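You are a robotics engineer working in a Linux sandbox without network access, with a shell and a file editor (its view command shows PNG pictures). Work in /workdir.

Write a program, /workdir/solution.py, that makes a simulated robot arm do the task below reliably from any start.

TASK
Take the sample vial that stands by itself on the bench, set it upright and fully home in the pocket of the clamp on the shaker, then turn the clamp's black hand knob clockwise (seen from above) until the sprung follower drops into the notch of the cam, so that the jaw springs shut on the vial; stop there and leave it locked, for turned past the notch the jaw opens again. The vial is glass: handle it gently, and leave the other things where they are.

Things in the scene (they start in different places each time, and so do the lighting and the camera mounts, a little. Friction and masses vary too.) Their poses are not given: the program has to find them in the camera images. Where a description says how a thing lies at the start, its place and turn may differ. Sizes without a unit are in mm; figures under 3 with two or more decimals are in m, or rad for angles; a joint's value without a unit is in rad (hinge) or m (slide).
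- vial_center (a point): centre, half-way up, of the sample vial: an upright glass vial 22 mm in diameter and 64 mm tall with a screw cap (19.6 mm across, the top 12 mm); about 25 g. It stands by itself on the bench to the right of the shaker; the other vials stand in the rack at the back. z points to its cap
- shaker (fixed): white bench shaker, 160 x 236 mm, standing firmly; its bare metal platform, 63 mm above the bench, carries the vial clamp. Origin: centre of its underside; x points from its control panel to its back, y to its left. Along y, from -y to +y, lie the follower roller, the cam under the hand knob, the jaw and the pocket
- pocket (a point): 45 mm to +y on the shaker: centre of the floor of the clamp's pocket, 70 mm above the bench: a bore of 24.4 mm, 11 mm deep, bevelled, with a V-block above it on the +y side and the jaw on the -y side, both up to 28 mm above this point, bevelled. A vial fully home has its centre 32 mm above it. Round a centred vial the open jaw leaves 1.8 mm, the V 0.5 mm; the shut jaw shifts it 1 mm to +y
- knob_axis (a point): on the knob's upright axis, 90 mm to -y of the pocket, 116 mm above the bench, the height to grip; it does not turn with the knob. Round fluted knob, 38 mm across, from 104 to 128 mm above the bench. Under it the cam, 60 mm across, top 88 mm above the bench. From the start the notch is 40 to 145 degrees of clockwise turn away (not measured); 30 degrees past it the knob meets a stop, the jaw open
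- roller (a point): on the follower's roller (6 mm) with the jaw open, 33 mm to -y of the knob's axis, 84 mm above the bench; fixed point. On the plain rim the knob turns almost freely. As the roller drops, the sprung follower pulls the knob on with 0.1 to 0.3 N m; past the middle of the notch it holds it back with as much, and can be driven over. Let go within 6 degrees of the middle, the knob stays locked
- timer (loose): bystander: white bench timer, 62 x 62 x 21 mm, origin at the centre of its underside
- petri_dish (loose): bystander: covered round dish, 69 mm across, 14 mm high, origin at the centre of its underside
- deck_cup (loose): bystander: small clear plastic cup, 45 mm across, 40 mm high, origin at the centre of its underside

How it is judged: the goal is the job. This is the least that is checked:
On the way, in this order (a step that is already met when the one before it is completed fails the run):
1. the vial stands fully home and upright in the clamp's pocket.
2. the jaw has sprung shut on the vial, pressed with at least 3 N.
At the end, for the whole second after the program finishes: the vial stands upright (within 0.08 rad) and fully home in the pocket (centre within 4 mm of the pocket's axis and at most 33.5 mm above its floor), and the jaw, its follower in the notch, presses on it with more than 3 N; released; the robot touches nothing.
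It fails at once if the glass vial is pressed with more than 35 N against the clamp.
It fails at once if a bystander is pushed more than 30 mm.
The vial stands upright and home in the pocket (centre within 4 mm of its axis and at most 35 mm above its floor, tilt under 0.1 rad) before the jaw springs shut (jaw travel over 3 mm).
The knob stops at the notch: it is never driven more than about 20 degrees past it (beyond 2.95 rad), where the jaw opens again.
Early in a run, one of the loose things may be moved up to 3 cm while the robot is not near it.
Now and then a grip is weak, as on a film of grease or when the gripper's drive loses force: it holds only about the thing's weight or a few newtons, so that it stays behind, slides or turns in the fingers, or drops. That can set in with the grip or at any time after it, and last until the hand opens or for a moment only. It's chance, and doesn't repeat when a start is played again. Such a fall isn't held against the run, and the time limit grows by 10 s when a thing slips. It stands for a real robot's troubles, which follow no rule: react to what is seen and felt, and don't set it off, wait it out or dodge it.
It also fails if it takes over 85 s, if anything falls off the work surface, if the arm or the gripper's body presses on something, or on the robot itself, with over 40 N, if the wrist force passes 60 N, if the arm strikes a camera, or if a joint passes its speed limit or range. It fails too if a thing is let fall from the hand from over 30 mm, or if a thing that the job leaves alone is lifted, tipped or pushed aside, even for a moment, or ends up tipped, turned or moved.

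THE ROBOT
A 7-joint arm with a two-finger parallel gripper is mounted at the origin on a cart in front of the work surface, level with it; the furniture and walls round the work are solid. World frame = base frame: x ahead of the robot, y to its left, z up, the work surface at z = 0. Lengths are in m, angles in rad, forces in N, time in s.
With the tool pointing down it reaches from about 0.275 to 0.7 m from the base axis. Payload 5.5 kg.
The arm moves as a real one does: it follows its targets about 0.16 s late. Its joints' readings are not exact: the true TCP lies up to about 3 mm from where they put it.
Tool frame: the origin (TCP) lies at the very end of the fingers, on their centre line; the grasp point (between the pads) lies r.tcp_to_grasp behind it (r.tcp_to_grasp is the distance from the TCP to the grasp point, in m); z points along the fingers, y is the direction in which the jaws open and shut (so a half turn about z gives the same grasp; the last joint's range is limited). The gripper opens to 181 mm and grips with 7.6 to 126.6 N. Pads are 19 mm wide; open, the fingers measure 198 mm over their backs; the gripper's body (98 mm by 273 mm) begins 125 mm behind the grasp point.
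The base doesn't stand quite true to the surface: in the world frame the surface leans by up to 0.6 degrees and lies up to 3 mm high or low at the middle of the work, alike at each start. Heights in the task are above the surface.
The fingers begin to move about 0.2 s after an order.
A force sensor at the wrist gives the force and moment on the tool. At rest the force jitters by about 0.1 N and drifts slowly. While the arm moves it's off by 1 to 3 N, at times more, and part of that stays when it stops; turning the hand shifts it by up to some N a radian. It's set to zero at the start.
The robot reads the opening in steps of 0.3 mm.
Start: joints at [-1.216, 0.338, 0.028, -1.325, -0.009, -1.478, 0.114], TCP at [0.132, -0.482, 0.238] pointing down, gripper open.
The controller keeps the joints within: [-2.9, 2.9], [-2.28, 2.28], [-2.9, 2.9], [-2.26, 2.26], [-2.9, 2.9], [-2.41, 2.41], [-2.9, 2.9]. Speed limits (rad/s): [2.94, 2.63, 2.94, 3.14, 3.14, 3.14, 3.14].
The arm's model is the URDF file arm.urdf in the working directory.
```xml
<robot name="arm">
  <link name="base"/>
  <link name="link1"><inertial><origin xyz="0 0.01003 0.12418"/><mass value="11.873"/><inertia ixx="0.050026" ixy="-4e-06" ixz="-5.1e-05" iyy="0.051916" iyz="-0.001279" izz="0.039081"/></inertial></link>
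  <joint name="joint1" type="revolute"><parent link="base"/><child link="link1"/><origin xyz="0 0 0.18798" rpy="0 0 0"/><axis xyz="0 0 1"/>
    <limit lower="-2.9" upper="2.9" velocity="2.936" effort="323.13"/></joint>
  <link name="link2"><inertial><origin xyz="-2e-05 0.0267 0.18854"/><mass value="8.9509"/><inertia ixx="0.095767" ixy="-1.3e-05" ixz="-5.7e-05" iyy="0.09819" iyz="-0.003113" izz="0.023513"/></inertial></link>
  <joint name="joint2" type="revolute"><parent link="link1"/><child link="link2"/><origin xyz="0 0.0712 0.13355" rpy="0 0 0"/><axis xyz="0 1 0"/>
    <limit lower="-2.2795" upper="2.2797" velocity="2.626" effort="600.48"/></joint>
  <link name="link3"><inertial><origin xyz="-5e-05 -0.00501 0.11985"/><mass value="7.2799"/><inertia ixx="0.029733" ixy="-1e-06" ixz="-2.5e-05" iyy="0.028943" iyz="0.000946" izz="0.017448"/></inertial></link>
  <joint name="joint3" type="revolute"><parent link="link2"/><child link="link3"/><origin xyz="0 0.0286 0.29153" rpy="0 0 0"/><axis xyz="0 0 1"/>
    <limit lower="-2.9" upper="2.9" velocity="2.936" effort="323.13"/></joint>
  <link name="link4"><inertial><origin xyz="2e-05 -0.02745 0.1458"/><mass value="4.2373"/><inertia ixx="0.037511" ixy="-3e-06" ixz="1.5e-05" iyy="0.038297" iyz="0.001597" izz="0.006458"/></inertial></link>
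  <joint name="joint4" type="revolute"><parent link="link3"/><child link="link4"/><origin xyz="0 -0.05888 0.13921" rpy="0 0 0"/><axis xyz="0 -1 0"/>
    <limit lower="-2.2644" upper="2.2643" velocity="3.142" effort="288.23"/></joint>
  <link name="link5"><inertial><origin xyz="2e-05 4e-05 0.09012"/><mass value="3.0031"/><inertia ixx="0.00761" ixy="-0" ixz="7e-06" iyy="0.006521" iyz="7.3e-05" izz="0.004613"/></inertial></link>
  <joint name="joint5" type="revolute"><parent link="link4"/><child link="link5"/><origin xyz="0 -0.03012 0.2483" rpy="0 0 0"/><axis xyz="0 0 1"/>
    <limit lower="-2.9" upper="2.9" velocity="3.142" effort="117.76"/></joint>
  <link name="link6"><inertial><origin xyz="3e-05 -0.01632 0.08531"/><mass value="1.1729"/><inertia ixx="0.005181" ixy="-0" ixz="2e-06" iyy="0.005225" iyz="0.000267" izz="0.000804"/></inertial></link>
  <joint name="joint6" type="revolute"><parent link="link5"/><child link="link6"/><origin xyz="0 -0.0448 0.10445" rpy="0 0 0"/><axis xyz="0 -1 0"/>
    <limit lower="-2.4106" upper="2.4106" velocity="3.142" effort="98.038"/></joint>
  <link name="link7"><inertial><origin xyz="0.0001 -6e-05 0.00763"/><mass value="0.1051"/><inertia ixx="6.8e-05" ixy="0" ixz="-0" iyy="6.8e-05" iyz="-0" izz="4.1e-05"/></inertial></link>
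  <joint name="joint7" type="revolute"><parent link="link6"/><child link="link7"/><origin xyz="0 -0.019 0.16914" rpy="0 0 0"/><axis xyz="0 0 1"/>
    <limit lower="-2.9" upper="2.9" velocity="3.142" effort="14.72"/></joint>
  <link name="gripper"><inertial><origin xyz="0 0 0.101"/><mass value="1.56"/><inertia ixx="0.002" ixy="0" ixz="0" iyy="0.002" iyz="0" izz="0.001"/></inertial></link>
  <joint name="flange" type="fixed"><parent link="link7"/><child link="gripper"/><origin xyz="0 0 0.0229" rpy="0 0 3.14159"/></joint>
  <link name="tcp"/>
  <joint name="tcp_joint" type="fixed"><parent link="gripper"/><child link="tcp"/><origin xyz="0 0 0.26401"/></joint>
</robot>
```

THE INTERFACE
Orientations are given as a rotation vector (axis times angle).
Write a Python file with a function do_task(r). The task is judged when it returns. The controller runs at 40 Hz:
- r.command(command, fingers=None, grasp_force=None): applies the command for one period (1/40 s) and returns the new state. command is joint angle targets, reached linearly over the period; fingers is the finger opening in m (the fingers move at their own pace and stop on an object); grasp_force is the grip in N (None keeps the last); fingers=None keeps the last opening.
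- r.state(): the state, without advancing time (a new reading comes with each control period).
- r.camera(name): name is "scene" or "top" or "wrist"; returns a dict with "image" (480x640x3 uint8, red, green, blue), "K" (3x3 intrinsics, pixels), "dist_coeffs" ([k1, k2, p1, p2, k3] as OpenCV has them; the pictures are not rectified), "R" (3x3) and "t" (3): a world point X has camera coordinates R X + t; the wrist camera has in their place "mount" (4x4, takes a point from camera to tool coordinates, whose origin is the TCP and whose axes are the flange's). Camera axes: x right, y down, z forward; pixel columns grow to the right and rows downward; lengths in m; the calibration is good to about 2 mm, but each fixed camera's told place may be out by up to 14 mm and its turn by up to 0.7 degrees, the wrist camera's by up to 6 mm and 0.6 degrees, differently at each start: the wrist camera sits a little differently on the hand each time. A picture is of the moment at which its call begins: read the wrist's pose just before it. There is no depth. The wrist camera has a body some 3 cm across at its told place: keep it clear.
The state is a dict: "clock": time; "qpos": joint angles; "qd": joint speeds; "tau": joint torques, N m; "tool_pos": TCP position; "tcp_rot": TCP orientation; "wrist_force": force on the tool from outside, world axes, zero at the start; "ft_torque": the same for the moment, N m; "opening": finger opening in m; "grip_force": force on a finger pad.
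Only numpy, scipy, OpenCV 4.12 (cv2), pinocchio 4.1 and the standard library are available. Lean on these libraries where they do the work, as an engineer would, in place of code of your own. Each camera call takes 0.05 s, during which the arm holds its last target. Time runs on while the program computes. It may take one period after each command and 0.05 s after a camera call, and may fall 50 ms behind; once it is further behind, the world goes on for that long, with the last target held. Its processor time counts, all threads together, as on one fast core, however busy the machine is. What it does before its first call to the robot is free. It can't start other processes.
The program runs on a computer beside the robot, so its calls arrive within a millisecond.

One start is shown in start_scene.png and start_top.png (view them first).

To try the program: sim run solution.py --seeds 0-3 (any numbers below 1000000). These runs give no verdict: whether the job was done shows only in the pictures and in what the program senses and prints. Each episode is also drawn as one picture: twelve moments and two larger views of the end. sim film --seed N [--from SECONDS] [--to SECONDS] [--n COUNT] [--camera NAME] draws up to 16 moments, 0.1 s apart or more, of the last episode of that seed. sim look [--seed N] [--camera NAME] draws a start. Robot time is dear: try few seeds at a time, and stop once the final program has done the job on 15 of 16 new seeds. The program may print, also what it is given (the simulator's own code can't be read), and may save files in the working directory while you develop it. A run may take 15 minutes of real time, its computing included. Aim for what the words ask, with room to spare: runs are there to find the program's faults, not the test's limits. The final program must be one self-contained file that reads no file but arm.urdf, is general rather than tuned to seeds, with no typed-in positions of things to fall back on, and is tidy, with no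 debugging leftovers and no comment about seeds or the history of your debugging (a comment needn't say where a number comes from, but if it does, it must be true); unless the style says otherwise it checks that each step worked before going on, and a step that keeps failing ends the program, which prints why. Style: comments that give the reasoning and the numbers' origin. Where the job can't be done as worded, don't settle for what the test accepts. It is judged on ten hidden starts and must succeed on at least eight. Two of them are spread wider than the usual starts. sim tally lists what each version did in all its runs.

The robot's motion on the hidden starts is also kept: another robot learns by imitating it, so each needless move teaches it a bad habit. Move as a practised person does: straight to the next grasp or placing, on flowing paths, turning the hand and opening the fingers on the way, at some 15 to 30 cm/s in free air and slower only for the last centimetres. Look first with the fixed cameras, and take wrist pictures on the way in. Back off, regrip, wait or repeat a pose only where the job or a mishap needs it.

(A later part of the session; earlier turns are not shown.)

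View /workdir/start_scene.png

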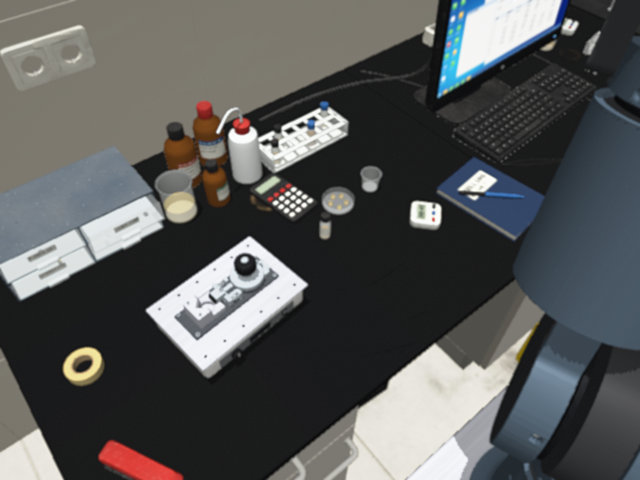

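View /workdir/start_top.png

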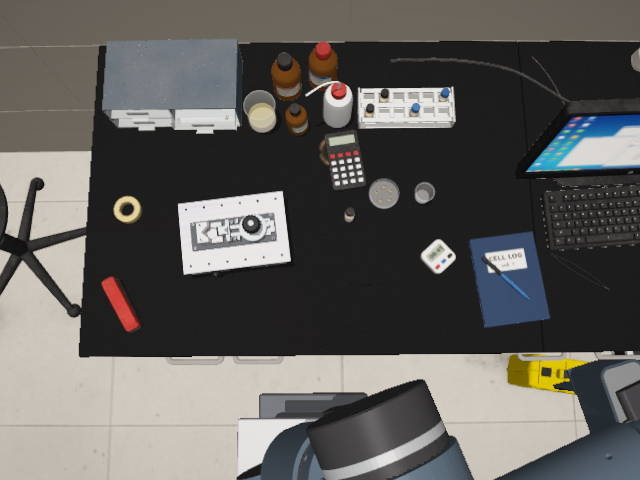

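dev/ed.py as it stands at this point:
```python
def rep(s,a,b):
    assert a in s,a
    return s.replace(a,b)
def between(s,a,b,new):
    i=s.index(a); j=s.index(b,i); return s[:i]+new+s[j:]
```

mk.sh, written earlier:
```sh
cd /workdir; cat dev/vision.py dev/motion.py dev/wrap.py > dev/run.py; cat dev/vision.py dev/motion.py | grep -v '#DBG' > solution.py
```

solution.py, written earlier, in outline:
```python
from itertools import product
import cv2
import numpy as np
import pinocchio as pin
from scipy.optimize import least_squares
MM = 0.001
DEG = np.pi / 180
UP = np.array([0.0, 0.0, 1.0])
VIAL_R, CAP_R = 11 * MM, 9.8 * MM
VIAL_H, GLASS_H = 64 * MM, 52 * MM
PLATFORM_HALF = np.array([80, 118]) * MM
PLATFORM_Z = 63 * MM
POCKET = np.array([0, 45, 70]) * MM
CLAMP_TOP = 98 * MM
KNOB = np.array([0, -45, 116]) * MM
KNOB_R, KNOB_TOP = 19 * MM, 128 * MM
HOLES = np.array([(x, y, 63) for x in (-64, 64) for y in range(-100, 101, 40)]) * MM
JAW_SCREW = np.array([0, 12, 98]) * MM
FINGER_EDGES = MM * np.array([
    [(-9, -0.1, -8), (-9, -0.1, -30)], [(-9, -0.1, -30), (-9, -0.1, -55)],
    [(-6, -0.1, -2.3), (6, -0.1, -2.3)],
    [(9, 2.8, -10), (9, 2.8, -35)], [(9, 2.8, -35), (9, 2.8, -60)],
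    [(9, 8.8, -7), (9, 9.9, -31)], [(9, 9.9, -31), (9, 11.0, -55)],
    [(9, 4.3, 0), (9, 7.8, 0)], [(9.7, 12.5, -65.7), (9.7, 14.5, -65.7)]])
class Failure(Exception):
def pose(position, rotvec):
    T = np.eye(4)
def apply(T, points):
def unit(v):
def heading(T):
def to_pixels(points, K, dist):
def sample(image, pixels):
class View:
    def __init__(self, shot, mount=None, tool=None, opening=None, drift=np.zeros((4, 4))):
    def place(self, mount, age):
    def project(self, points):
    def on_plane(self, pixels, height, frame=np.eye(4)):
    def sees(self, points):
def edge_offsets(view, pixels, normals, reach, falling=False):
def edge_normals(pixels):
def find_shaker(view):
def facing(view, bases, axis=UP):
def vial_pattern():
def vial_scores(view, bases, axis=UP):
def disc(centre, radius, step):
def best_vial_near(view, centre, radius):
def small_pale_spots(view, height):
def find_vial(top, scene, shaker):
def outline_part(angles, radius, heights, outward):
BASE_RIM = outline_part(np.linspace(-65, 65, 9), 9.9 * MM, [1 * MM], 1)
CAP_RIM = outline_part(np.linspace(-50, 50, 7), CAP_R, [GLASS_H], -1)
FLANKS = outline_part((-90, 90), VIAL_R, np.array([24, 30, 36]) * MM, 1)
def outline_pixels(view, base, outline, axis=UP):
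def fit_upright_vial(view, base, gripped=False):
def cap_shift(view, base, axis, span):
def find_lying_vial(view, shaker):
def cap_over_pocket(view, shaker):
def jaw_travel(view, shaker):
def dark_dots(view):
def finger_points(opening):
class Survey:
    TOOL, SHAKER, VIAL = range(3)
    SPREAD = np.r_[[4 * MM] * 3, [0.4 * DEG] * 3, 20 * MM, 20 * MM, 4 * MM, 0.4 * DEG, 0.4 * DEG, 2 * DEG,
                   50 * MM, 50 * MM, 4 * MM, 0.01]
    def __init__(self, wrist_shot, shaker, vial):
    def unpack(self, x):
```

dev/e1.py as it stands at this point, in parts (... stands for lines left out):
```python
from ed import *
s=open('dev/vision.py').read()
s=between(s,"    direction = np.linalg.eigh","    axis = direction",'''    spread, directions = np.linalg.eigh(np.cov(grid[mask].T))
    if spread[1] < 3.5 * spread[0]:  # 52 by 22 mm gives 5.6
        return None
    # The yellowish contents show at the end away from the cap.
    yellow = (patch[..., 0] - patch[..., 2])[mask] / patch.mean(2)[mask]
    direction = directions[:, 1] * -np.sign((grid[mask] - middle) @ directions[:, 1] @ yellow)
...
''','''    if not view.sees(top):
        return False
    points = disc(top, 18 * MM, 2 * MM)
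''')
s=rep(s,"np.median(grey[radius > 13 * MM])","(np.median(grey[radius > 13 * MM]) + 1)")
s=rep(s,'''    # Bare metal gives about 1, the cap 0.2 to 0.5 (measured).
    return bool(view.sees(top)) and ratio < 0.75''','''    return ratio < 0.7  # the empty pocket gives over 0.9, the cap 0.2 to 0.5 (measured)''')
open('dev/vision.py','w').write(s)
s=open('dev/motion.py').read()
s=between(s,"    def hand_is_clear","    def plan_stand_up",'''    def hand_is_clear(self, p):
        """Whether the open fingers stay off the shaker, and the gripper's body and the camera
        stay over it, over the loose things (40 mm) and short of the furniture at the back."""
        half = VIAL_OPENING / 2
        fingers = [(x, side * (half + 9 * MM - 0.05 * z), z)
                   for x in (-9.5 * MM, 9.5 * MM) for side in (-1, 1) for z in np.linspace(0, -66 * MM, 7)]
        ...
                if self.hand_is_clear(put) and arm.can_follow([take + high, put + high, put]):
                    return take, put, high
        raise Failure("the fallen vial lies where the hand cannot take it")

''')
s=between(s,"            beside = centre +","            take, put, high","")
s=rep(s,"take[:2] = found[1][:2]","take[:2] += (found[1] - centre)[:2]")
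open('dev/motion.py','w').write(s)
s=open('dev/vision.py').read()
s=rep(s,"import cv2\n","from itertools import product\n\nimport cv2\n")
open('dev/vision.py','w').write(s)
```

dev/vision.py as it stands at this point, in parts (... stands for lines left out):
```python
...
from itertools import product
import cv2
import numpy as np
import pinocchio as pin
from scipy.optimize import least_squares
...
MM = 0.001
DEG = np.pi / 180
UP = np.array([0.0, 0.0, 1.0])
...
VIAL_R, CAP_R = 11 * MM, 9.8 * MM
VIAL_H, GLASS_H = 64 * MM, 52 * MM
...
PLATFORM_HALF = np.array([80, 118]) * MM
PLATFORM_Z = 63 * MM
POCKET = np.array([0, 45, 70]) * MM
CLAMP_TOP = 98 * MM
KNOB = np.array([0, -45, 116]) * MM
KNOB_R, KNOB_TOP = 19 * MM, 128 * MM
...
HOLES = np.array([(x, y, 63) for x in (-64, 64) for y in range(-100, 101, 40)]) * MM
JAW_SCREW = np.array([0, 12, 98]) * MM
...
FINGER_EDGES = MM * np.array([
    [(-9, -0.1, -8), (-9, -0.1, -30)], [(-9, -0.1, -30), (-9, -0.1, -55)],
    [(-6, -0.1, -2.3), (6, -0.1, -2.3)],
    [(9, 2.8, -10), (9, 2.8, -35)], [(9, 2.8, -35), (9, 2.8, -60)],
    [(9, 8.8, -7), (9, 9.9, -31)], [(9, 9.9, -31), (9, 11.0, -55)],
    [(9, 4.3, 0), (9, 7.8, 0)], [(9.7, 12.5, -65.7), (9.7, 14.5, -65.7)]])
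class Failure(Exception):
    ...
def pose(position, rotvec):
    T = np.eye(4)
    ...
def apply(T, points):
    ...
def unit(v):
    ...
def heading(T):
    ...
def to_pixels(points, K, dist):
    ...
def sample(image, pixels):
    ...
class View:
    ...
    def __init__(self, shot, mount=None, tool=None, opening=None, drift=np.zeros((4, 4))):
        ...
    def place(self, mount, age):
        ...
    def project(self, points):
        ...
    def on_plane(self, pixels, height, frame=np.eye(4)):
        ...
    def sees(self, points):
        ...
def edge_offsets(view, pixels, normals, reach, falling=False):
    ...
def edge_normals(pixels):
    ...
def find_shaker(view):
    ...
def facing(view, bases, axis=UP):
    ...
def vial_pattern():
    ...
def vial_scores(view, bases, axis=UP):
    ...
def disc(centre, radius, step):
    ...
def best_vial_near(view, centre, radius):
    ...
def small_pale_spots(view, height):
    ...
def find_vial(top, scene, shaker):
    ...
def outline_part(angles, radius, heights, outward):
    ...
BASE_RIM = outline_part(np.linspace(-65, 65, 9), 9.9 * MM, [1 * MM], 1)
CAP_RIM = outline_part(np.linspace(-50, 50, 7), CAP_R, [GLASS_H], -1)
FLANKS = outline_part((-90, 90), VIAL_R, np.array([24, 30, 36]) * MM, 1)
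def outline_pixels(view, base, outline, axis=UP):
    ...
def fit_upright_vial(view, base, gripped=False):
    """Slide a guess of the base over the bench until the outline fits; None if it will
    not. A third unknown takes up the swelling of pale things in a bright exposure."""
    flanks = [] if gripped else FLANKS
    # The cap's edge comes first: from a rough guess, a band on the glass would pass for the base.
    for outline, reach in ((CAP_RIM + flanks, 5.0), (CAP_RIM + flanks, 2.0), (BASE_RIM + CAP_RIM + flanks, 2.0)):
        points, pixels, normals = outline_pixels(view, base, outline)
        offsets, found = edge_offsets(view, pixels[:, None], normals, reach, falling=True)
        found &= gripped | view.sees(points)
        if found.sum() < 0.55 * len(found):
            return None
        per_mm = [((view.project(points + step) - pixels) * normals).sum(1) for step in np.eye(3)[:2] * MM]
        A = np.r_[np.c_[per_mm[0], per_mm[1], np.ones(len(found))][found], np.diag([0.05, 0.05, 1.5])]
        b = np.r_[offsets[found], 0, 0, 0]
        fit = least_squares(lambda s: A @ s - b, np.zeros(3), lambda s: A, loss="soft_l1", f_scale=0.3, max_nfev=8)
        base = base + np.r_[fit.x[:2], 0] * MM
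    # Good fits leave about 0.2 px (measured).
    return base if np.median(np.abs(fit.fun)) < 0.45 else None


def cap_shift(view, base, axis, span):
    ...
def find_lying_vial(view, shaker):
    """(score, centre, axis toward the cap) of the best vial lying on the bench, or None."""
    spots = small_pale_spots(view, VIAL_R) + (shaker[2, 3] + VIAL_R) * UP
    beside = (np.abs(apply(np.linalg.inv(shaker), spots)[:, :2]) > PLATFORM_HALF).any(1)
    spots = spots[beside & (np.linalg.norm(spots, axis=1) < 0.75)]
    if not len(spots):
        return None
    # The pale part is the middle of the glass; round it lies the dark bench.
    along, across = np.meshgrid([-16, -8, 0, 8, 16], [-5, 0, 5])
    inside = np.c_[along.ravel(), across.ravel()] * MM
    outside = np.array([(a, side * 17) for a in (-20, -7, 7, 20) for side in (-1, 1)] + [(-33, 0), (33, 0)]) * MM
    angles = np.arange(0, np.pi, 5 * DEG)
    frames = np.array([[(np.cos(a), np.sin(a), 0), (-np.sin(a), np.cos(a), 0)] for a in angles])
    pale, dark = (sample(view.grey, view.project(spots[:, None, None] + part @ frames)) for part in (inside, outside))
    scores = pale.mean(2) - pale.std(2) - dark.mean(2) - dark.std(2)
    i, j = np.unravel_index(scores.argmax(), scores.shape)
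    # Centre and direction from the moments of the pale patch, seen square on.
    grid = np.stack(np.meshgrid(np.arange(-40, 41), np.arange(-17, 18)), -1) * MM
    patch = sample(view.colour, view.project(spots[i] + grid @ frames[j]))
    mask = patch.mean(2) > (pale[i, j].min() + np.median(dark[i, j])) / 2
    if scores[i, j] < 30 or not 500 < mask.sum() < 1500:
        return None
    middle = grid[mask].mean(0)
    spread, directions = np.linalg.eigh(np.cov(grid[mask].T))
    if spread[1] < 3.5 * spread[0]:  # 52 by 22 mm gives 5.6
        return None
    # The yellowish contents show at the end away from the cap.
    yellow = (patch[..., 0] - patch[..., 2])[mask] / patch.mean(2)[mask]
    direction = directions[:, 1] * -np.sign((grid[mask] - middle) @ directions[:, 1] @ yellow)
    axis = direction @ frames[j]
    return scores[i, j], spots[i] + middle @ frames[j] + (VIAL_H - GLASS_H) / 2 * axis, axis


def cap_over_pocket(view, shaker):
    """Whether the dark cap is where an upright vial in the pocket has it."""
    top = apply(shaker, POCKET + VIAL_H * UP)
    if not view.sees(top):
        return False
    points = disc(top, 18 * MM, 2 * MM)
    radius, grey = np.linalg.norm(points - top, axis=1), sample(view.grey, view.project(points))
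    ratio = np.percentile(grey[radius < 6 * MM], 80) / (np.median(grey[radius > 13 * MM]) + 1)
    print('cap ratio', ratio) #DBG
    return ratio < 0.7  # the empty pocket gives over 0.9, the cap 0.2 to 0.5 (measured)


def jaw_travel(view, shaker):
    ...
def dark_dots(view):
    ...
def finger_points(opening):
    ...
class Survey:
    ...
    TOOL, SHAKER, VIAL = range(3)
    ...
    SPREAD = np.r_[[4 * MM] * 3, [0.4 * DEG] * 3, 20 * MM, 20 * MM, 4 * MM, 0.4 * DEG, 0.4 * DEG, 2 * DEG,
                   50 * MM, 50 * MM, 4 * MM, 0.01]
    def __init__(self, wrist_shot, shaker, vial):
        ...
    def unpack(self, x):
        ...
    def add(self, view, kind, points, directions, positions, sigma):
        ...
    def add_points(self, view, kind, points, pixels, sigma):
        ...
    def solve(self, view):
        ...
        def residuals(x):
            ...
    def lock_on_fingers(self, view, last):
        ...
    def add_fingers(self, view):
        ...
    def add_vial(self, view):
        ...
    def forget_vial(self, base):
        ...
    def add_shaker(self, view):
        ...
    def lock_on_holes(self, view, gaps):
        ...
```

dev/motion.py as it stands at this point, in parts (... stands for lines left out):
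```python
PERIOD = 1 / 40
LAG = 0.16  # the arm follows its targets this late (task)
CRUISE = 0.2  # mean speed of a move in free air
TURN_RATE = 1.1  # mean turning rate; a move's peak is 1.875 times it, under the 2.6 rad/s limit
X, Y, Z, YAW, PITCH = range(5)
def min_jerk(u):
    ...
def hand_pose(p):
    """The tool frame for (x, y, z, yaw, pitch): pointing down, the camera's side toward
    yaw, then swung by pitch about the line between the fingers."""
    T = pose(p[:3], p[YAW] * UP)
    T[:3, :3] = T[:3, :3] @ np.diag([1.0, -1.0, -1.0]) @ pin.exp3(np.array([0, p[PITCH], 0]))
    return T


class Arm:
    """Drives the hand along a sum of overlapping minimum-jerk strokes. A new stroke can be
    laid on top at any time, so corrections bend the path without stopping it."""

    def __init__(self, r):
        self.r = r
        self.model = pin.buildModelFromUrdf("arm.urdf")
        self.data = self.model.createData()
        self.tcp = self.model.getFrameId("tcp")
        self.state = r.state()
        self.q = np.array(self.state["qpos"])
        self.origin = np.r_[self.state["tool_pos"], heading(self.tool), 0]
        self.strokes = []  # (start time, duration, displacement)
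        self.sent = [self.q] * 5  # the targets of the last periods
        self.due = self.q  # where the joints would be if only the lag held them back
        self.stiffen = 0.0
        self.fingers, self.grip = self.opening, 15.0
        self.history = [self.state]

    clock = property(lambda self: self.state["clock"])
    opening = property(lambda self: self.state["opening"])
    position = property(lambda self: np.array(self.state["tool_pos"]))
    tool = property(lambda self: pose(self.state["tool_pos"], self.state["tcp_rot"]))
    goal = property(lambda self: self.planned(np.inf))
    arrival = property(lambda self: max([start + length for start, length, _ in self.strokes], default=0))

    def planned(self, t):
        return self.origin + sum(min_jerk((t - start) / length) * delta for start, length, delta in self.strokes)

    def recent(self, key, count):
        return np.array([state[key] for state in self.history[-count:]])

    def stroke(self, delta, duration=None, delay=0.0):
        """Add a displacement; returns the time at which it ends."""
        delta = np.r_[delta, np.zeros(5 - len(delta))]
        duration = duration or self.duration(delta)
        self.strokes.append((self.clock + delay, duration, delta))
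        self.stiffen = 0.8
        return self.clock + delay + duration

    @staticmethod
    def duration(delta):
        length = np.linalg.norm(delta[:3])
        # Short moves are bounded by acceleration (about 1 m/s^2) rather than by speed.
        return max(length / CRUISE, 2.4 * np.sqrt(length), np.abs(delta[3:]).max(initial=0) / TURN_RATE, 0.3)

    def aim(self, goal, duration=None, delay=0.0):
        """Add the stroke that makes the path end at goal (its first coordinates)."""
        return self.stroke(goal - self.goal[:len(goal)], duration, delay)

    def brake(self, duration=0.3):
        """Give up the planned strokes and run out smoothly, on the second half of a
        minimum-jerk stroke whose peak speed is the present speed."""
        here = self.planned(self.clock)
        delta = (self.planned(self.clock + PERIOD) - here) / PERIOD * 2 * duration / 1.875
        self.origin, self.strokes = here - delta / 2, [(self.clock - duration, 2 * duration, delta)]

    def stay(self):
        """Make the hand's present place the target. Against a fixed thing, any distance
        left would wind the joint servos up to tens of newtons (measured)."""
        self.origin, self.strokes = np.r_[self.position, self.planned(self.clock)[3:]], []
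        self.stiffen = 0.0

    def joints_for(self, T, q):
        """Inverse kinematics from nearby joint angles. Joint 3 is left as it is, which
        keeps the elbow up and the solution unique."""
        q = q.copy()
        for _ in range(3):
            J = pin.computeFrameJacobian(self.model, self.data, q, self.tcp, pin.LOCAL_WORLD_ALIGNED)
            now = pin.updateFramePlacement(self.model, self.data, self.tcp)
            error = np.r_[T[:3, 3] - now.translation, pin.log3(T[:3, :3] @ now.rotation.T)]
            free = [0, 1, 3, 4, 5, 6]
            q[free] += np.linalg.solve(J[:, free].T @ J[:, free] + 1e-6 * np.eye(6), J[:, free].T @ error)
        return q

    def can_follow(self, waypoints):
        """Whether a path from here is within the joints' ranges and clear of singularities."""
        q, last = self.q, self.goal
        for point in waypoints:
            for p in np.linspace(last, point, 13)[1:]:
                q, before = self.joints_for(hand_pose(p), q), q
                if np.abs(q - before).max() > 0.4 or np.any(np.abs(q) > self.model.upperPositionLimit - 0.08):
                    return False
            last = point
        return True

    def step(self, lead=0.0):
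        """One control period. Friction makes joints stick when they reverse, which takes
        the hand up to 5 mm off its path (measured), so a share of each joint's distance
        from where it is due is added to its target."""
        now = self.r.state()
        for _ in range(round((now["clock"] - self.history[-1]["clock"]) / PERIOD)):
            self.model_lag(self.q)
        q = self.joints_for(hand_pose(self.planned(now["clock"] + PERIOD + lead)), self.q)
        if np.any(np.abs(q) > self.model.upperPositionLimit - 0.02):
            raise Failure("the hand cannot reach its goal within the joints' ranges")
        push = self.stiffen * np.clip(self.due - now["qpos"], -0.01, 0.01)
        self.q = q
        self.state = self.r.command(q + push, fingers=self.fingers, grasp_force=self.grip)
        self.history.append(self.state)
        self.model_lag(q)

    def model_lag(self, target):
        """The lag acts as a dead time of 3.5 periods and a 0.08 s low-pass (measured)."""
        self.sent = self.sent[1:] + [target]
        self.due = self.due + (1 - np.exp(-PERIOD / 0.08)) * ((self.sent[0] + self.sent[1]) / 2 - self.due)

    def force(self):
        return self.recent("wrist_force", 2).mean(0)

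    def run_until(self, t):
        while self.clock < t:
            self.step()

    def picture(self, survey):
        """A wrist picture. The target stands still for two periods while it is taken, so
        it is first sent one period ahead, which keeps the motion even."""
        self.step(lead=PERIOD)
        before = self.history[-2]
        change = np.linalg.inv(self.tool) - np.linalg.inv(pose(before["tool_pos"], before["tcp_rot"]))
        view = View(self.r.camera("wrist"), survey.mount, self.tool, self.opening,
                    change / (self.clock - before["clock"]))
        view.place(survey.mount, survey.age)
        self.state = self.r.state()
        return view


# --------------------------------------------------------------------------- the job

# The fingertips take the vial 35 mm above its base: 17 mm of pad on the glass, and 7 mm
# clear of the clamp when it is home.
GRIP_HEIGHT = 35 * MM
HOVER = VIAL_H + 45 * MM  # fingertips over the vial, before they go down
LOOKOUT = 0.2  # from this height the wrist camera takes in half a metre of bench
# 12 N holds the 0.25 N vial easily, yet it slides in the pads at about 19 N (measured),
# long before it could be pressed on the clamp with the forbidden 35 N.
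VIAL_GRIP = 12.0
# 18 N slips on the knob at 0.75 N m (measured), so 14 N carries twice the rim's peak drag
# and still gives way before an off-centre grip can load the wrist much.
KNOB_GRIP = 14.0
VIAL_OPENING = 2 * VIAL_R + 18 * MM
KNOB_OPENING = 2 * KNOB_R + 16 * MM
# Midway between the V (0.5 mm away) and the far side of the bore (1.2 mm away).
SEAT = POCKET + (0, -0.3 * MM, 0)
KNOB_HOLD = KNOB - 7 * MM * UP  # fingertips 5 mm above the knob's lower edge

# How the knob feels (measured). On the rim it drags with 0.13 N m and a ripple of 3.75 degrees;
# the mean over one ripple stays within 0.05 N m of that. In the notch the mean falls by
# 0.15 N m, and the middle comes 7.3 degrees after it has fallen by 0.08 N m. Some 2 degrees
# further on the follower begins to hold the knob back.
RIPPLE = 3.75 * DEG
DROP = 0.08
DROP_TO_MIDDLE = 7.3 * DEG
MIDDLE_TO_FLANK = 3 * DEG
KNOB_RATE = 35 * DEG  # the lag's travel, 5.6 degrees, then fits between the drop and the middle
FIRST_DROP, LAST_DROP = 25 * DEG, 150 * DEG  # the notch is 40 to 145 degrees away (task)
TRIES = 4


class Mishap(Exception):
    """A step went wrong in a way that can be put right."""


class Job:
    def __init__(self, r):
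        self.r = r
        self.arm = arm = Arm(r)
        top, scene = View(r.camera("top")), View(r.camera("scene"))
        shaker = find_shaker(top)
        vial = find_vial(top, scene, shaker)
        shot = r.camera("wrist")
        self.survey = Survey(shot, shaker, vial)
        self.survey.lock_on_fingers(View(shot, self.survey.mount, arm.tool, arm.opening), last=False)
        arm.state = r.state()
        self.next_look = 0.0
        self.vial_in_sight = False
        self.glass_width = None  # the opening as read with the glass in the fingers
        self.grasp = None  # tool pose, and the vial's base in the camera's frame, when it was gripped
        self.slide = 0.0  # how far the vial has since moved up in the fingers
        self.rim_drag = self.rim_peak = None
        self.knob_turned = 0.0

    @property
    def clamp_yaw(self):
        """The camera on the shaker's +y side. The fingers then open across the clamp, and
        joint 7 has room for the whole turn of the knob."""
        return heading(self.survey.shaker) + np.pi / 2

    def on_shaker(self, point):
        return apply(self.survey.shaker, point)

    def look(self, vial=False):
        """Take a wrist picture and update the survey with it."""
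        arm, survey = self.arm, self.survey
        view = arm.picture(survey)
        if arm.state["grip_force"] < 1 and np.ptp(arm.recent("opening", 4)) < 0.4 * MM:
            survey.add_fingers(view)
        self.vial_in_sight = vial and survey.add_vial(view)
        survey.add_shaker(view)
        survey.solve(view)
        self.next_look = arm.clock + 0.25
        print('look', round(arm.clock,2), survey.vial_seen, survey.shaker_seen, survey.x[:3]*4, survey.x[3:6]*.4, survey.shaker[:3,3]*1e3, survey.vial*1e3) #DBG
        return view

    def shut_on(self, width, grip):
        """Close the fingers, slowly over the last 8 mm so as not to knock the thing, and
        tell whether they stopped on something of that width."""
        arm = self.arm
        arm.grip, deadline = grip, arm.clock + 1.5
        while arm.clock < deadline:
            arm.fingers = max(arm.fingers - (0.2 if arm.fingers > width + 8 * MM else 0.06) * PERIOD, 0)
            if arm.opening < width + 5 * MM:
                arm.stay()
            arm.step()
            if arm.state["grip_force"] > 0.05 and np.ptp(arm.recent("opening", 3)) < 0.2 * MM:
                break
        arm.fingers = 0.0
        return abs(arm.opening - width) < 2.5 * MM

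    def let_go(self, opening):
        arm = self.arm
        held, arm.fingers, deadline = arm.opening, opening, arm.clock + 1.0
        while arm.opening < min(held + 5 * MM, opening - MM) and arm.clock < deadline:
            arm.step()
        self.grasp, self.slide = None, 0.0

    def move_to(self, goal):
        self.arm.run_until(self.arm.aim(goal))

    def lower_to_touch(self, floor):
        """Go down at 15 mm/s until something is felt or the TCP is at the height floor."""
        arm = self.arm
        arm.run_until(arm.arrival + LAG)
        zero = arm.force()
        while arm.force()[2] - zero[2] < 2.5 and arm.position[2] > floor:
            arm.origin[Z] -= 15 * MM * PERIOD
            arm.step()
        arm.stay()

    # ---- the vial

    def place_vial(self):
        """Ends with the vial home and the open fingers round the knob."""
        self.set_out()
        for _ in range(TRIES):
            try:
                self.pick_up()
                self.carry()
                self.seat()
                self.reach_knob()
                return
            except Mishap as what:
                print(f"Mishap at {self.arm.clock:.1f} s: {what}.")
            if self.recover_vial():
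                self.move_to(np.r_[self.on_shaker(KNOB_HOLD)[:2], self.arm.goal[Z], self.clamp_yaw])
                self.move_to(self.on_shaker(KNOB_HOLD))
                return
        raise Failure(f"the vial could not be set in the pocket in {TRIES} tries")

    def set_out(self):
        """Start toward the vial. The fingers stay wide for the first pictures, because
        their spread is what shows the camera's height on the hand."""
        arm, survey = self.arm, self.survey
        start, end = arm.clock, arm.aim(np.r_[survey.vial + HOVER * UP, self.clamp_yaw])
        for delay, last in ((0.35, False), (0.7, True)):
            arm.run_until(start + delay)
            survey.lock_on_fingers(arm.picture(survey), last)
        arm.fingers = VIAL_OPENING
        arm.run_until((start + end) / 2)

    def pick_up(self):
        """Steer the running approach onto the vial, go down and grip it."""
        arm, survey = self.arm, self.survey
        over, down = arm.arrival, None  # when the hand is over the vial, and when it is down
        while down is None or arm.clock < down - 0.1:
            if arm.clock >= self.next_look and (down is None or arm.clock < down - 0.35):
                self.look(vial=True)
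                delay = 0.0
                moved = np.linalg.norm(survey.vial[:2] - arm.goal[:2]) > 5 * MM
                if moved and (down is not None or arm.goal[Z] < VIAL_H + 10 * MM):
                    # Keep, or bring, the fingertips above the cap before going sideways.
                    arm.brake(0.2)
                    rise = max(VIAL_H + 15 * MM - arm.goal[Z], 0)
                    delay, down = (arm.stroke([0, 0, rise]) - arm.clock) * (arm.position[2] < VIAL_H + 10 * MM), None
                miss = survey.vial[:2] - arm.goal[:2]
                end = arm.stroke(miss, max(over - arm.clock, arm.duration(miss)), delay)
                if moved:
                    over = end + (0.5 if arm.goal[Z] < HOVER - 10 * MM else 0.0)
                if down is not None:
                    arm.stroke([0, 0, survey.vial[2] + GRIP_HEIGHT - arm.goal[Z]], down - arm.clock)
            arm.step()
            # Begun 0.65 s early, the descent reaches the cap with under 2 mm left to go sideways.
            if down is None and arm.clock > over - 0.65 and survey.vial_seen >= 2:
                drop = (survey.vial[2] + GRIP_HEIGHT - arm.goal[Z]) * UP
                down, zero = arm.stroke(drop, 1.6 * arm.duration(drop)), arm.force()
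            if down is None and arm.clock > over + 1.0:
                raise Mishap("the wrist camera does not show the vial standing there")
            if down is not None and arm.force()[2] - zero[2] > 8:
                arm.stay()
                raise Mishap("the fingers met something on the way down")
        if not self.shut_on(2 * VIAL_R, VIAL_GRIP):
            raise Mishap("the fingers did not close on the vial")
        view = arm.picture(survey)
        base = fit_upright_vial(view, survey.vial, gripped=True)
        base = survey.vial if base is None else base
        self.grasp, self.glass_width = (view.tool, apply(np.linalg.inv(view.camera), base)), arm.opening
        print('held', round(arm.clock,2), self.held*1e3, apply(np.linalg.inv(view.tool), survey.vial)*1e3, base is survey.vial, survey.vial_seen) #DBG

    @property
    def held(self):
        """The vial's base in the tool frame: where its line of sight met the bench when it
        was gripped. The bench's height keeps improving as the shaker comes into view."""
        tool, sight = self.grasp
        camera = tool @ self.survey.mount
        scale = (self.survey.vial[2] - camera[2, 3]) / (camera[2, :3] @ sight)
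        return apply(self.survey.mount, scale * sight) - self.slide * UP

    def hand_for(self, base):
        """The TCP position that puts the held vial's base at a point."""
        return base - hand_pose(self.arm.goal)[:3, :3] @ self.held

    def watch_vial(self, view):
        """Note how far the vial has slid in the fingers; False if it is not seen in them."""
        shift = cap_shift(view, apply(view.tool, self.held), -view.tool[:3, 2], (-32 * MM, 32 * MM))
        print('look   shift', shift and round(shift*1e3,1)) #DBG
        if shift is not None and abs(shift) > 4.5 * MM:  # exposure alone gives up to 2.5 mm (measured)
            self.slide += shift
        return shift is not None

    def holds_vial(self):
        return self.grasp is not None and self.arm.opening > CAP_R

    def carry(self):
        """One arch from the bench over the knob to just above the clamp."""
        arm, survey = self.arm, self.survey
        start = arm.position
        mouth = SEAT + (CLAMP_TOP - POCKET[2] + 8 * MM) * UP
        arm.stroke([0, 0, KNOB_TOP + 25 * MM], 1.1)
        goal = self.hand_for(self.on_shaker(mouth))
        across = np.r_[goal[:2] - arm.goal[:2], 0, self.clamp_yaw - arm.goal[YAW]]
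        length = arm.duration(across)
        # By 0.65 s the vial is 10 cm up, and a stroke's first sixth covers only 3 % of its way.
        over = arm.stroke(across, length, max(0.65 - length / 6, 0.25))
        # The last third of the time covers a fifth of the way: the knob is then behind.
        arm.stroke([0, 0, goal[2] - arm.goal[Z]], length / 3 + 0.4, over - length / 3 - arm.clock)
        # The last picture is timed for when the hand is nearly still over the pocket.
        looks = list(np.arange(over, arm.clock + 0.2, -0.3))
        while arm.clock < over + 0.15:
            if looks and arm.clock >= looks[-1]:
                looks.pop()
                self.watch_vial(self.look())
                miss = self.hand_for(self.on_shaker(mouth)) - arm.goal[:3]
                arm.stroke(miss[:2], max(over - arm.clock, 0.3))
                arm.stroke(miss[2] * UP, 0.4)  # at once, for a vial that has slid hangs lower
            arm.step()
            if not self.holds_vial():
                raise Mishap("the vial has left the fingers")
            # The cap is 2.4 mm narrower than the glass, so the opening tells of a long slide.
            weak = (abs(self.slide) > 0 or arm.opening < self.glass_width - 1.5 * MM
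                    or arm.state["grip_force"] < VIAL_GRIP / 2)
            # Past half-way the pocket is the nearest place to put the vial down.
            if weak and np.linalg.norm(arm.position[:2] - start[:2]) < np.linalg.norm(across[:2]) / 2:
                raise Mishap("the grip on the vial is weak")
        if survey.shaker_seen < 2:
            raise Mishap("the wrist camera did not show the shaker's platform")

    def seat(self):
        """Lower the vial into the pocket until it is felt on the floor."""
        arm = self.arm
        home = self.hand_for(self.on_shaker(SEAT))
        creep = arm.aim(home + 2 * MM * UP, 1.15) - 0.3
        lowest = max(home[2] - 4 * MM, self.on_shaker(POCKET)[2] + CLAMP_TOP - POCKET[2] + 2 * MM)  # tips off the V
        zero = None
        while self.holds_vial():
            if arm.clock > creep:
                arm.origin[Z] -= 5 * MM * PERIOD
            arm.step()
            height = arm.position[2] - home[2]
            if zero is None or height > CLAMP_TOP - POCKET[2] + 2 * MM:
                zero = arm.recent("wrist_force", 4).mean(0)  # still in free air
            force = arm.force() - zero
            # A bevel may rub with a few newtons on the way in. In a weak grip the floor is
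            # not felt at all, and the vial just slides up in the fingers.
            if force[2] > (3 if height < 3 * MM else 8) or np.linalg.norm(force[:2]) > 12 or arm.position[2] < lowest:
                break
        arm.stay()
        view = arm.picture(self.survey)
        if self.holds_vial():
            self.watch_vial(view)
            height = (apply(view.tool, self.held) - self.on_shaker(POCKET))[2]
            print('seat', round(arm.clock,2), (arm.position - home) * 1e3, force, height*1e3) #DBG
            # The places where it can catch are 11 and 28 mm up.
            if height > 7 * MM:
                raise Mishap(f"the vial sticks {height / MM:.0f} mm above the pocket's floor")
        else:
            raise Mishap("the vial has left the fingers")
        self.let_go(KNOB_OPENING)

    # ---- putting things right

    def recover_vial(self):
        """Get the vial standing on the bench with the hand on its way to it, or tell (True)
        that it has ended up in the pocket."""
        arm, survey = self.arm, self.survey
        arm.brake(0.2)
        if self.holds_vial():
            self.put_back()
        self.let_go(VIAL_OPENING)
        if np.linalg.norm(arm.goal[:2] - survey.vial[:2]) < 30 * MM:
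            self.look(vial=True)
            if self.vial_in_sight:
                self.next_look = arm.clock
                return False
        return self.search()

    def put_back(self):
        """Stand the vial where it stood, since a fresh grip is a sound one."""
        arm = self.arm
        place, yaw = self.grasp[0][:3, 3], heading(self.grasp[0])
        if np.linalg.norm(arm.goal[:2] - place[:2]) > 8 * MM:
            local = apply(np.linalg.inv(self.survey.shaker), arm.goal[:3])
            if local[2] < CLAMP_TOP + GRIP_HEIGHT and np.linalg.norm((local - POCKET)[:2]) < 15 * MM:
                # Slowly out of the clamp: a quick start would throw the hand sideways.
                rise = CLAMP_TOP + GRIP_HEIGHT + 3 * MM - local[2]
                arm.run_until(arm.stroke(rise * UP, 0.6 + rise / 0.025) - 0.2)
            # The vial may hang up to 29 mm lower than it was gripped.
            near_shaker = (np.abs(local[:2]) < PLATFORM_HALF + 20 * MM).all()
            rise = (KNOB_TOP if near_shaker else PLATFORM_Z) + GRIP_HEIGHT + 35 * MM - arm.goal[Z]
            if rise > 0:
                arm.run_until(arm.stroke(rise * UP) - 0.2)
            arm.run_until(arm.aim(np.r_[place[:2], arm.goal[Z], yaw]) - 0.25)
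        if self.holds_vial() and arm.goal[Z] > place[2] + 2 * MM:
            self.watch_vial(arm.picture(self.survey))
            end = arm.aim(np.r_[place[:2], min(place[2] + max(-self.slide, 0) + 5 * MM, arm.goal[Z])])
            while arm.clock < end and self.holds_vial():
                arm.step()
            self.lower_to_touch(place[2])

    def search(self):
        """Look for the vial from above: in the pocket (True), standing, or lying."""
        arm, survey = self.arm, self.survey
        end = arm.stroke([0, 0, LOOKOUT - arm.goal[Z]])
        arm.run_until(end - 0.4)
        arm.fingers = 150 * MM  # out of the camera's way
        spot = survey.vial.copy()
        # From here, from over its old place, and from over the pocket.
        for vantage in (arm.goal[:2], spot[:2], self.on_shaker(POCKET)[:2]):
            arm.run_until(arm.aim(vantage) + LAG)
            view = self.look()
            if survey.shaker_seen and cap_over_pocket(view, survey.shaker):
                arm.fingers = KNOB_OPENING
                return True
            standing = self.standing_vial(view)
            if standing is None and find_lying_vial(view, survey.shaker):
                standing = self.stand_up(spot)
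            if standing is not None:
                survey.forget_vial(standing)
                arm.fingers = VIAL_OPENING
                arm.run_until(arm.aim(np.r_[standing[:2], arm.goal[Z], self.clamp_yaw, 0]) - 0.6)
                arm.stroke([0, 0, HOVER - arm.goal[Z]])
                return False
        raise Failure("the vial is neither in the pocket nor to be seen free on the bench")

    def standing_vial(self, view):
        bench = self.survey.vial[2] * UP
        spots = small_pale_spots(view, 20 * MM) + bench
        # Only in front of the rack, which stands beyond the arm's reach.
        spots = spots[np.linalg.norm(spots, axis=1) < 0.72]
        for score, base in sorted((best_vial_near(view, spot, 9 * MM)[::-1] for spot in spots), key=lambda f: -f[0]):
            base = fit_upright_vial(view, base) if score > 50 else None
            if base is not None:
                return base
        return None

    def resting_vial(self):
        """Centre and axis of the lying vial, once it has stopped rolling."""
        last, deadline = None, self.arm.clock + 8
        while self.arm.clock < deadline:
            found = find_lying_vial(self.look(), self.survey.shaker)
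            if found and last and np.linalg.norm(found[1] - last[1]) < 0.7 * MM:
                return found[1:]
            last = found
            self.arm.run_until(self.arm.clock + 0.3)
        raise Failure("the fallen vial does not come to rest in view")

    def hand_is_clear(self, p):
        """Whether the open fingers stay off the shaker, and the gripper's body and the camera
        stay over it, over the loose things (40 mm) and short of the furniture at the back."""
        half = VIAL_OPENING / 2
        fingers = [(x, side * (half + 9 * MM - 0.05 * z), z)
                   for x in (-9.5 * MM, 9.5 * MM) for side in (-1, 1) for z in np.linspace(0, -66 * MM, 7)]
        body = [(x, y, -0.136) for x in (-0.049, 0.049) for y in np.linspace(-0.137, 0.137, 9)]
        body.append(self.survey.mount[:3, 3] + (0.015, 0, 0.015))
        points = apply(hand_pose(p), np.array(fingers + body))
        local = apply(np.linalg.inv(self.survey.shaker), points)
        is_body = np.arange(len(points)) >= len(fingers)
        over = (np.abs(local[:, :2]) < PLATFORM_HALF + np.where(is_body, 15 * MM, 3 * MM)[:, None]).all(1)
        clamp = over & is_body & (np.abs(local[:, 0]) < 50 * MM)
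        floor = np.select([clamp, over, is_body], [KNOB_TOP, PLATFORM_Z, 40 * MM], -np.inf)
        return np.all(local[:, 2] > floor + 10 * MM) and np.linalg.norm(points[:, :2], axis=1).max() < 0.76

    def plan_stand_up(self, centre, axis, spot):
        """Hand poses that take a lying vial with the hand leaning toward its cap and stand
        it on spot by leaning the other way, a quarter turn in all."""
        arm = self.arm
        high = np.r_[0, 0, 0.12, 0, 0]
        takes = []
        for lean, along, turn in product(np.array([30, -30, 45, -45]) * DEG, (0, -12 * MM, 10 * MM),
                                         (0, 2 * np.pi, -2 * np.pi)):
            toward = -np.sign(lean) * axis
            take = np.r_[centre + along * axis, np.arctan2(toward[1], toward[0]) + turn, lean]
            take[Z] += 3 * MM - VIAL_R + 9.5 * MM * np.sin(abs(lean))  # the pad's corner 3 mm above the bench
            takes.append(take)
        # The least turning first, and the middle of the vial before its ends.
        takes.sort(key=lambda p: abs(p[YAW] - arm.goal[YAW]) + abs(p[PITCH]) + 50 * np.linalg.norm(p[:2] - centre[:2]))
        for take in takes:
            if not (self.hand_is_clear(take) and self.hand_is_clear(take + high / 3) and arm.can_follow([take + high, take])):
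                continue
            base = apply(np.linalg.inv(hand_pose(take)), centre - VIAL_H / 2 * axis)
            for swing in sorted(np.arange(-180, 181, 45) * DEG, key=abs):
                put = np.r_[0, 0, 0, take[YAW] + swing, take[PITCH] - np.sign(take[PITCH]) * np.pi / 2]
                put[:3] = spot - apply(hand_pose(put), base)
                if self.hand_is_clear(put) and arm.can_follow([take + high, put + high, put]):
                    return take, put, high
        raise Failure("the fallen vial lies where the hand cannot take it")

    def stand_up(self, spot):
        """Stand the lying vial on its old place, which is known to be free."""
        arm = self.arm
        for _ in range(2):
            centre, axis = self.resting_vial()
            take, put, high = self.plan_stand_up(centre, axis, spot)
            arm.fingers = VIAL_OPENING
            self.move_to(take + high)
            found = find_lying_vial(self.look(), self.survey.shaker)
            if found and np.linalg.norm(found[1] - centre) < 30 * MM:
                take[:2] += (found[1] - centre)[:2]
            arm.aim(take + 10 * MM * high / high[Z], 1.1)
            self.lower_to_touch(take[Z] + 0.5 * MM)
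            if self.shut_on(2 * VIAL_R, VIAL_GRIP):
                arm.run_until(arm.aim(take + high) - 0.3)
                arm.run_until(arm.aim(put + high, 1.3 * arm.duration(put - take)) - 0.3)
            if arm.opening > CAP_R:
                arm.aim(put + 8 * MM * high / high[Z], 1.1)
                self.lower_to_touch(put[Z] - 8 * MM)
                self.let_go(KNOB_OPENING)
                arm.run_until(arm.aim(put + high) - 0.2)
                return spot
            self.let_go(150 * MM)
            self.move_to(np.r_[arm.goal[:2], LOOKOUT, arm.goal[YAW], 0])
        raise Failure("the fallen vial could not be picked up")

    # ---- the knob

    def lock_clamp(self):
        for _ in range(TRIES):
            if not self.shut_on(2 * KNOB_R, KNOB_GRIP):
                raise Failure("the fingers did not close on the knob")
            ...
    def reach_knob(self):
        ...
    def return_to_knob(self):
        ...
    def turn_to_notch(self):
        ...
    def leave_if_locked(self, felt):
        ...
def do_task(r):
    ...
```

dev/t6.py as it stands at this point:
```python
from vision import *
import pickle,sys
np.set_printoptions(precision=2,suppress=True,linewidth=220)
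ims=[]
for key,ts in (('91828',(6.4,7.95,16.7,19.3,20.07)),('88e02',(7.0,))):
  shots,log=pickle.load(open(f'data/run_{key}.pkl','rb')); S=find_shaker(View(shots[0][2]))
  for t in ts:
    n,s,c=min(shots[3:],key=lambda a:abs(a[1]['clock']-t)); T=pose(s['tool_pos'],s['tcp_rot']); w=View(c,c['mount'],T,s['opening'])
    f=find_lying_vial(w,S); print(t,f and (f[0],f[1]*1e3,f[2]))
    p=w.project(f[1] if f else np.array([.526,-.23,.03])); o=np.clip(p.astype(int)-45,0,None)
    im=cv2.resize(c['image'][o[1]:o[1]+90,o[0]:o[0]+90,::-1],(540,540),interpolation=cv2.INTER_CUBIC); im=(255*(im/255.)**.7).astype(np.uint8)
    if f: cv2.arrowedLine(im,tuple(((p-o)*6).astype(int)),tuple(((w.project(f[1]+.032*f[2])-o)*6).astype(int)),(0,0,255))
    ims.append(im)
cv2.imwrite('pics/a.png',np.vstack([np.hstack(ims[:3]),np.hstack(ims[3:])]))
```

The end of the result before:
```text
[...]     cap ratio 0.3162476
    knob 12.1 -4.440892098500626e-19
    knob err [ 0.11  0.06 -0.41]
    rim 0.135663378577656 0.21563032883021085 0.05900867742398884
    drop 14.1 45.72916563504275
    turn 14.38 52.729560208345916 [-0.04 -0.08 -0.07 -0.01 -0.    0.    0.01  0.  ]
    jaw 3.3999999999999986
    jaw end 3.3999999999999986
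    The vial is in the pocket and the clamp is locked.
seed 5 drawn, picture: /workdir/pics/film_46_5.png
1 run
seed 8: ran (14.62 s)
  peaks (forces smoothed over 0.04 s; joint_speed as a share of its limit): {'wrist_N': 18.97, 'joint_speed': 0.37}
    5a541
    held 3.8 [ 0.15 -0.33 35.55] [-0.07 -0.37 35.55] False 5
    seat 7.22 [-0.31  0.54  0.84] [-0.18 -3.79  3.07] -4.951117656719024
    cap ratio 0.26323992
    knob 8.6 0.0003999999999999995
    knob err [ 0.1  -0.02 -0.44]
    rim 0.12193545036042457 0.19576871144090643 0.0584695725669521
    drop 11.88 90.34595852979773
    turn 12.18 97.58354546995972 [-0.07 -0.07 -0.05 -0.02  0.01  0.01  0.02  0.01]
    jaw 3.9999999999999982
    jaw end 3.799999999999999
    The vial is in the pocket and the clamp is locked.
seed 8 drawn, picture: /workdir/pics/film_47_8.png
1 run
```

```bash
cd /workdir; cat > dev/e2.py <<'E'
from ed import *
s=open('dev/vision.py').read()
s=rep(s,"def cap_over_pocket",'''def clearest_spot(top, shaker):
    """The middle of the widest patch of bare bench within easy reach, right of the shaker."""
    step = 4 * MM
    x, y = np.meshgrid(np.arange(0.2, 0.8, step), np.arange(-0.6, 0.6, step))
    points = np.stack([x, y, 0 * x + shaker[2, 3]], -1)
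    grey = sample(top.grey, top.project(points))
    # Bare bench is dark and even; dark things still have edges.
    bare = (grey < 90) & (cv2.morphologyEx(grey, cv2.MORPH_GRADIENT, np.ones((3, 3), np.uint8)) < 22)
    room = cv2.distanceTransform(bare.astype(np.uint8), cv2.DIST_L2, 5)
    handy = (np.abs(np.hypot(x, y) - 0.5) < 0.1) & (x > np.abs(y))
    handy &= apply(np.linalg.inv(shaker), points)[..., 1] < -PLATFORM_HALF[1] - 0.08
    return points.reshape(-1, 3)[(room * handy).argmax()]


def cap_over_pocket''')
open('dev/vision.py','w').write(s)
s=open('dev/motion.py').read()
s=rep(s,"        shaker = find_shaker(top)\n","        self.top, shaker = top, find_shaker(top)\n")
s=rep(s,"self.stand_up(spot)","self.stand_up()")
s=rep(s,"        spot = survey.vial.copy()\n","")
s=rep(s,"(arm.goal[:2], spot[:2], self","(arm.goal[:2], survey.vial[:2], self")
s=rep(s,"def hand_is_clear(self, p):","def hand_is_clear(self, p, opening=VIAL_OPENING):")
s=rep(s,"        half = VIAL_OPENING / 2\n","")
s=rep(s,"(half + 9 * MM","(opening / 2 + 9 * MM")
s=rep(s,"floor + 10 * MM","floor + 8 * MM")
s=rep(s,'''        high = np.r_[0, 0, 0.12, 0, 0]
''','')
s=rep(s,'''        raise Failure("the fallen vial lies where the hand cannot take it")
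''','        return None\n')
s=rep(s,"return take, put, high","return take, put, 2 * VIAL_R")
i=s.index("    def plan_stand_up"); j=s.index("    def stand_up")
s=s[:i]+s[i:j].replace("high","CLEAR")+s[j:]
s=rep(s,"by leaning the other way, a quarter turn in all.","by leaning the other way, a quarter turn in all; and the width gripped.")
s=rep(s,"TRIES = 4\n","CLEAR = np.array([0, 0, 0.12, 0, 0])  # a lift that takes a fallen vial over the shaker's corner\nTRIES = 4\n")
s=between(s,"    def stand_up","    # ---- the knob",'''    def plan_shift(self, centre, axis, spot):
        """The same for a vial that lies where the hand cannot lean: take it from straight
        above, by its sides or else its ends, and lay it on spot with its cap toward the robot."""
        bearing = np.arctan2(axis[1], axis[0])
        swing = (np.arctan2(-spot[1], -spot[0]) - bearing + np.pi) % (2 * np.pi) - np.pi
        for width, offset in ((2 * VIAL_R, 0), (VIAL_H, np.pi / 2)):
            for yaw in sorted(bearing + offset + np.arange(-2, 3) * np.pi, key=lambda a: abs(a - self.arm.goal[YAW])):
                take = np.r_[centre + (4 * MM - VIAL_R) * UP, yaw, 0]
                put = np.r_[spot + 4 * MM * UP, yaw + swing, 0]
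                if self.hand_is_clear(take, width + 18 * MM) and self.arm.can_follow([take + CLEAR, put + CLEAR]):
                    return take, put, width
        raise Failure("the fallen vial lies where the hand cannot take it")

    def stand_up(self):
        """Stand the lying vial on a clear spot of the bench, and return that spot."""
        arm = self.arm
        spot = clearest_spot(self.top, self.survey.shaker)
        spot[2] = self.survey.vial[2]
        for _ in range(3):
            centre, axis = self.resting_vial()
            upright = self.plan_stand_up(centre, axis, spot)
            print('lying', arm.clock, centre, axis, spot, upright) #DBG
            if self.transfer(centre, *(upright or self.plan_shift(centre, axis, spot))) and upright:
                return spot
            arm.fingers = 150 * MM
            self.move_to(np.r_[arm.goal[:2], LOOKOUT, arm.goal[YAW], 0])
        raise Failure("the fallen vial could not be stood up")

    def transfer(self, centre, take, put, width):
        """Take the lying vial and set it down by feel; tell whether it came along."""
        arm = self.arm
        arm.fingers = width + 18 * MM
        arm.run_until(arm.aim(take + CLEAR) + LAG)
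        found = find_lying_vial(self.look(), self.survey.shaker)
        if found and np.linalg.norm(found[1] - centre) < 30 * MM:
            take[:2] += (found[1] - centre)[:2]
        arm.aim(take + CLEAR / 12, 1.1)
        self.lower_to_touch(take[Z] + 1.5 * MM)  # the lag carries it the rest
        if self.shut_on(width, VIAL_GRIP):
            arm.run_until(arm.aim(take + CLEAR, 1.1) - 0.3)
            arm.run_until(arm.aim(put + CLEAR, 1.3 * arm.duration(put - take)) - 0.3)
        held = abs(arm.opening - width) < 4 * MM
        if held:
            arm.aim(put + CLEAR / 15, 1.1)
            self.lower_to_touch(put[Z] - 8 * MM)
        self.let_go(width + 24 * MM)
        arm.run_until(arm.aim(arm.goal + CLEAR, 1.1) - 0.2)
        return held

''')
open('dev/motion.py','w').write(s)
E
python dev/e2.py; sh dev/mk.sh; F='grep -v -e printed'; sim run dev/inject_drop.py --seeds 0,4,13 | $F
```

```text
seed 0: ran (37.1 s, 0.05 s of it while the program computed)
  peaks (forces smoothed over 0.04 s; joint_speed as a share of its limit): {'wrist_N': 24.94, 'joint_speed': 0.72}
    91828
    held 3.42 [ 0.42 -0.34 35.53] [-0.05 -0.4  35.53] False 4
    Mishap at 4.7 s: the grip on the vial is weak.
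    lying 6.85 [ 0.57 -0.05  0.01] [0.3  0.95 0.  ] [ 0.44 -0.1  -0.  ] None
    lying 19.05 [ 0.44 -0.11  0.01] [-0.97  0.23  0.  ] [ 0.44 -0.1  -0.  ] None
    lying 27.65 [ 0.44 -0.1   0.01] [-0.97  0.23  0.  ] [ 0.44 -0.1  -0.  ] None
    Stopped: the fallen vial could not be stood up.
seed 4: ran (39.39 s, 0.17 s of it while the program computed)
  peaks (forces smoothed over 0.04 s; joint_speed as a share of its limit): {'wrist_N': 24.88, 'joint_speed': 0.71}
    dfcc6
    held 3.75 [-0.13 -0.38 35.53] [-0.04 -0.35 35.53] False 5
    Mishap at 4.8 s: the grip on the vial is weak.
    lying 10.325 [0.42 0.01 0.01] [-0.51  0.86  0.  ] [ 0.4  -0.01 -0.  ] None
    lying 21.3 [ 0.4  -0.01  0.01] [-1.    0.01  0.  ] [ 0.4  -0.01 -0.  ] None
    lying 29.9083 [ 0.4  -0.01  0.01] [-1.    0.01  0.  ] [ 0.4  -0.01 -0.  ] None
    Stopped: the fallen vial could not be stood up.
seed 13: ran (36.3 s, 0.15 s of it while the program computed)
  peaks (forces smoothed over 0.04 s; joint_speed as a share of its limit): {'wrist_N': 25.98, 'joint_speed': 0.74}
    8c1f1
    held 3.5 [ 0.2  -0.48 35.74] [-0.   -0.74 35.74] False 4
    Mishap at 4.7 s: the grip on the vial is weak.
    lying 7.225 [ 0.48 -0.05  0.01] [-0.55  0.84  0.  ] [ 0.44 -0.04 -0.  ] None
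    lying 18.175 [ 0.44 -0.04  0.01] [-1.    0.09  0.  ] [ 0.44 -0.04 -0.  ] None
    lying 26.8 [ 0.44 -0.04  0.01] [-1.    0.09  0.  ] [ 0.44 -0.04 -0.  ] None
    Stopped: the fallen vial could not be stood up.
seed 0 drawn, picture: /workdir/pics/film_50_0.png
seed 4 drawn, picture: /workdir/pics/film_50_4.png
seed 13 drawn, picture: /workdir/pics/film_50_13.png
3 run
```

```bash
cd /workdir; cat > dev/e3.py <<'E'
from ed import *
s=open('dev/motion.py').read()
s=between(s,"    def plan_shift","    def stand_up",'''    def plan_shift(self, centre, axis, spot):
        """The same for a vial that lies where the hand cannot lean: take it from straight
        above, by its sides or else its ends, and lay it on spot the way the hand can."""
        arm = self.arm
        bearing = np.arctan2(axis[1], axis[0])
        for swing in sorted(np.arange(-180, 180, 45) * DEG, key=abs):
            if not self.plan_stand_up(spot + VIAL_R * UP, pin.exp3(swing * UP) @ axis, spot):
                continue
            for width, offset in ((2 * VIAL_R, 0), (VIAL_H, np.pi / 2)):
                for yaw in sorted(bearing + offset + np.arange(-2, 3) * np.pi, key=lambda a: abs(a - arm.goal[YAW])):
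                    take = np.r_[centre + (4 * MM - VIAL_R) * UP, yaw, 0]
                    put = np.r_[spot + 4 * MM * UP, yaw + swing, 0]
                    if self.hand_is_clear(take, width + 18 * MM) and arm.can_follow([take + CLEAR, put + CLEAR]):
                        return take, put, width
        raise Failure("the fallen vial lies where the hand cannot take it")

''')
s=rep(s,"Go down at 15 mm/s","Go down at 9 mm/s").replace("arm.origin[Z] -= 15 * MM","arm.origin[Z] -= 9 * MM").replace("take[Z] + 1.5 * MM)","take[Z] + MM)").replace("CLEAR / 12","CLEAR / 20").replace("CLEAR / 15","CLEAR / 24")
open('dev/motion.py','w').write(s)
E
python dev/e3.py; sh dev/mk.sh; cat > dev/t7.py <<'E'
import sys; sys.path.insert(0,'/workdir')
from solution import *
import pickle,time
np.set_printoptions(precision=2,suppress=True,linewidth=220)
for key in ('91828','dfcc6'):
  shots,log=pickle.load(open(f'data/run_{key}.pkl','rb'))
  class R:
    st=shots[0][1]
    def state(s): return s.st
    def camera(s,n): return [c for m,_,c in shots if m==n][0]
  r=R(); j=Job(r); st=[s for q,f,s in log if s['clock']>6.5][0]; r.st=st; j.arm=Arm(r)
  spot=clearest_spot(j.top,j.survey.shaker); print(spot)
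  for a in range(0,360,45):
    t=time.process_time(); p=j.plan_stand_up(spot+.011*UP,np.array([np.cos(a*DEG),np.sin(a*DEG),0]),spot); print(a,p,round(time.process_time()-t,2))
  F=[(s['wrist_force'][2],s['clock'],s['tool_pos'],s['opening']) for q,f,s in log]; print(max(F,key=lambda a:a[0]))
E
python dev/t7.py
```

```text
[ 0.44 -0.1   0.  ]
0 None 0.01
45 (array([ 0.44, -0.1 ,  0.01,  0.79, -0.52]), array([ 0.44, -0.1 ,  0.03,  0.79,  1.05]), 0.022) 0.01
90 None 0.01
135 None 0.05
180 None 0.04
225 None 0.29
270 None 0.31
315 None 0.32
(np.float64(24.990155971481144), 25.45, array([ 0.44, -0.1 ,  0.  ]), 0.020976)
[ 0.4  -0.01  0.  ]
0 None 0.01
45 (array([ 0.4 , -0.01,  0.01,  0.79, -0.52]), array([ 0.4 , -0.  ,  0.03,  1.57,  1.05]), 0.022) 0.02
90 None 0.01
135 None 0.04
180 None 0.03
225 None 0.05
270 None 0.26
315 None 0.26
(np.float64(26.323975866412926), 36.2583, array([ 0.4 , -0.01,  0.  ]), 0.020672000000000003)
```

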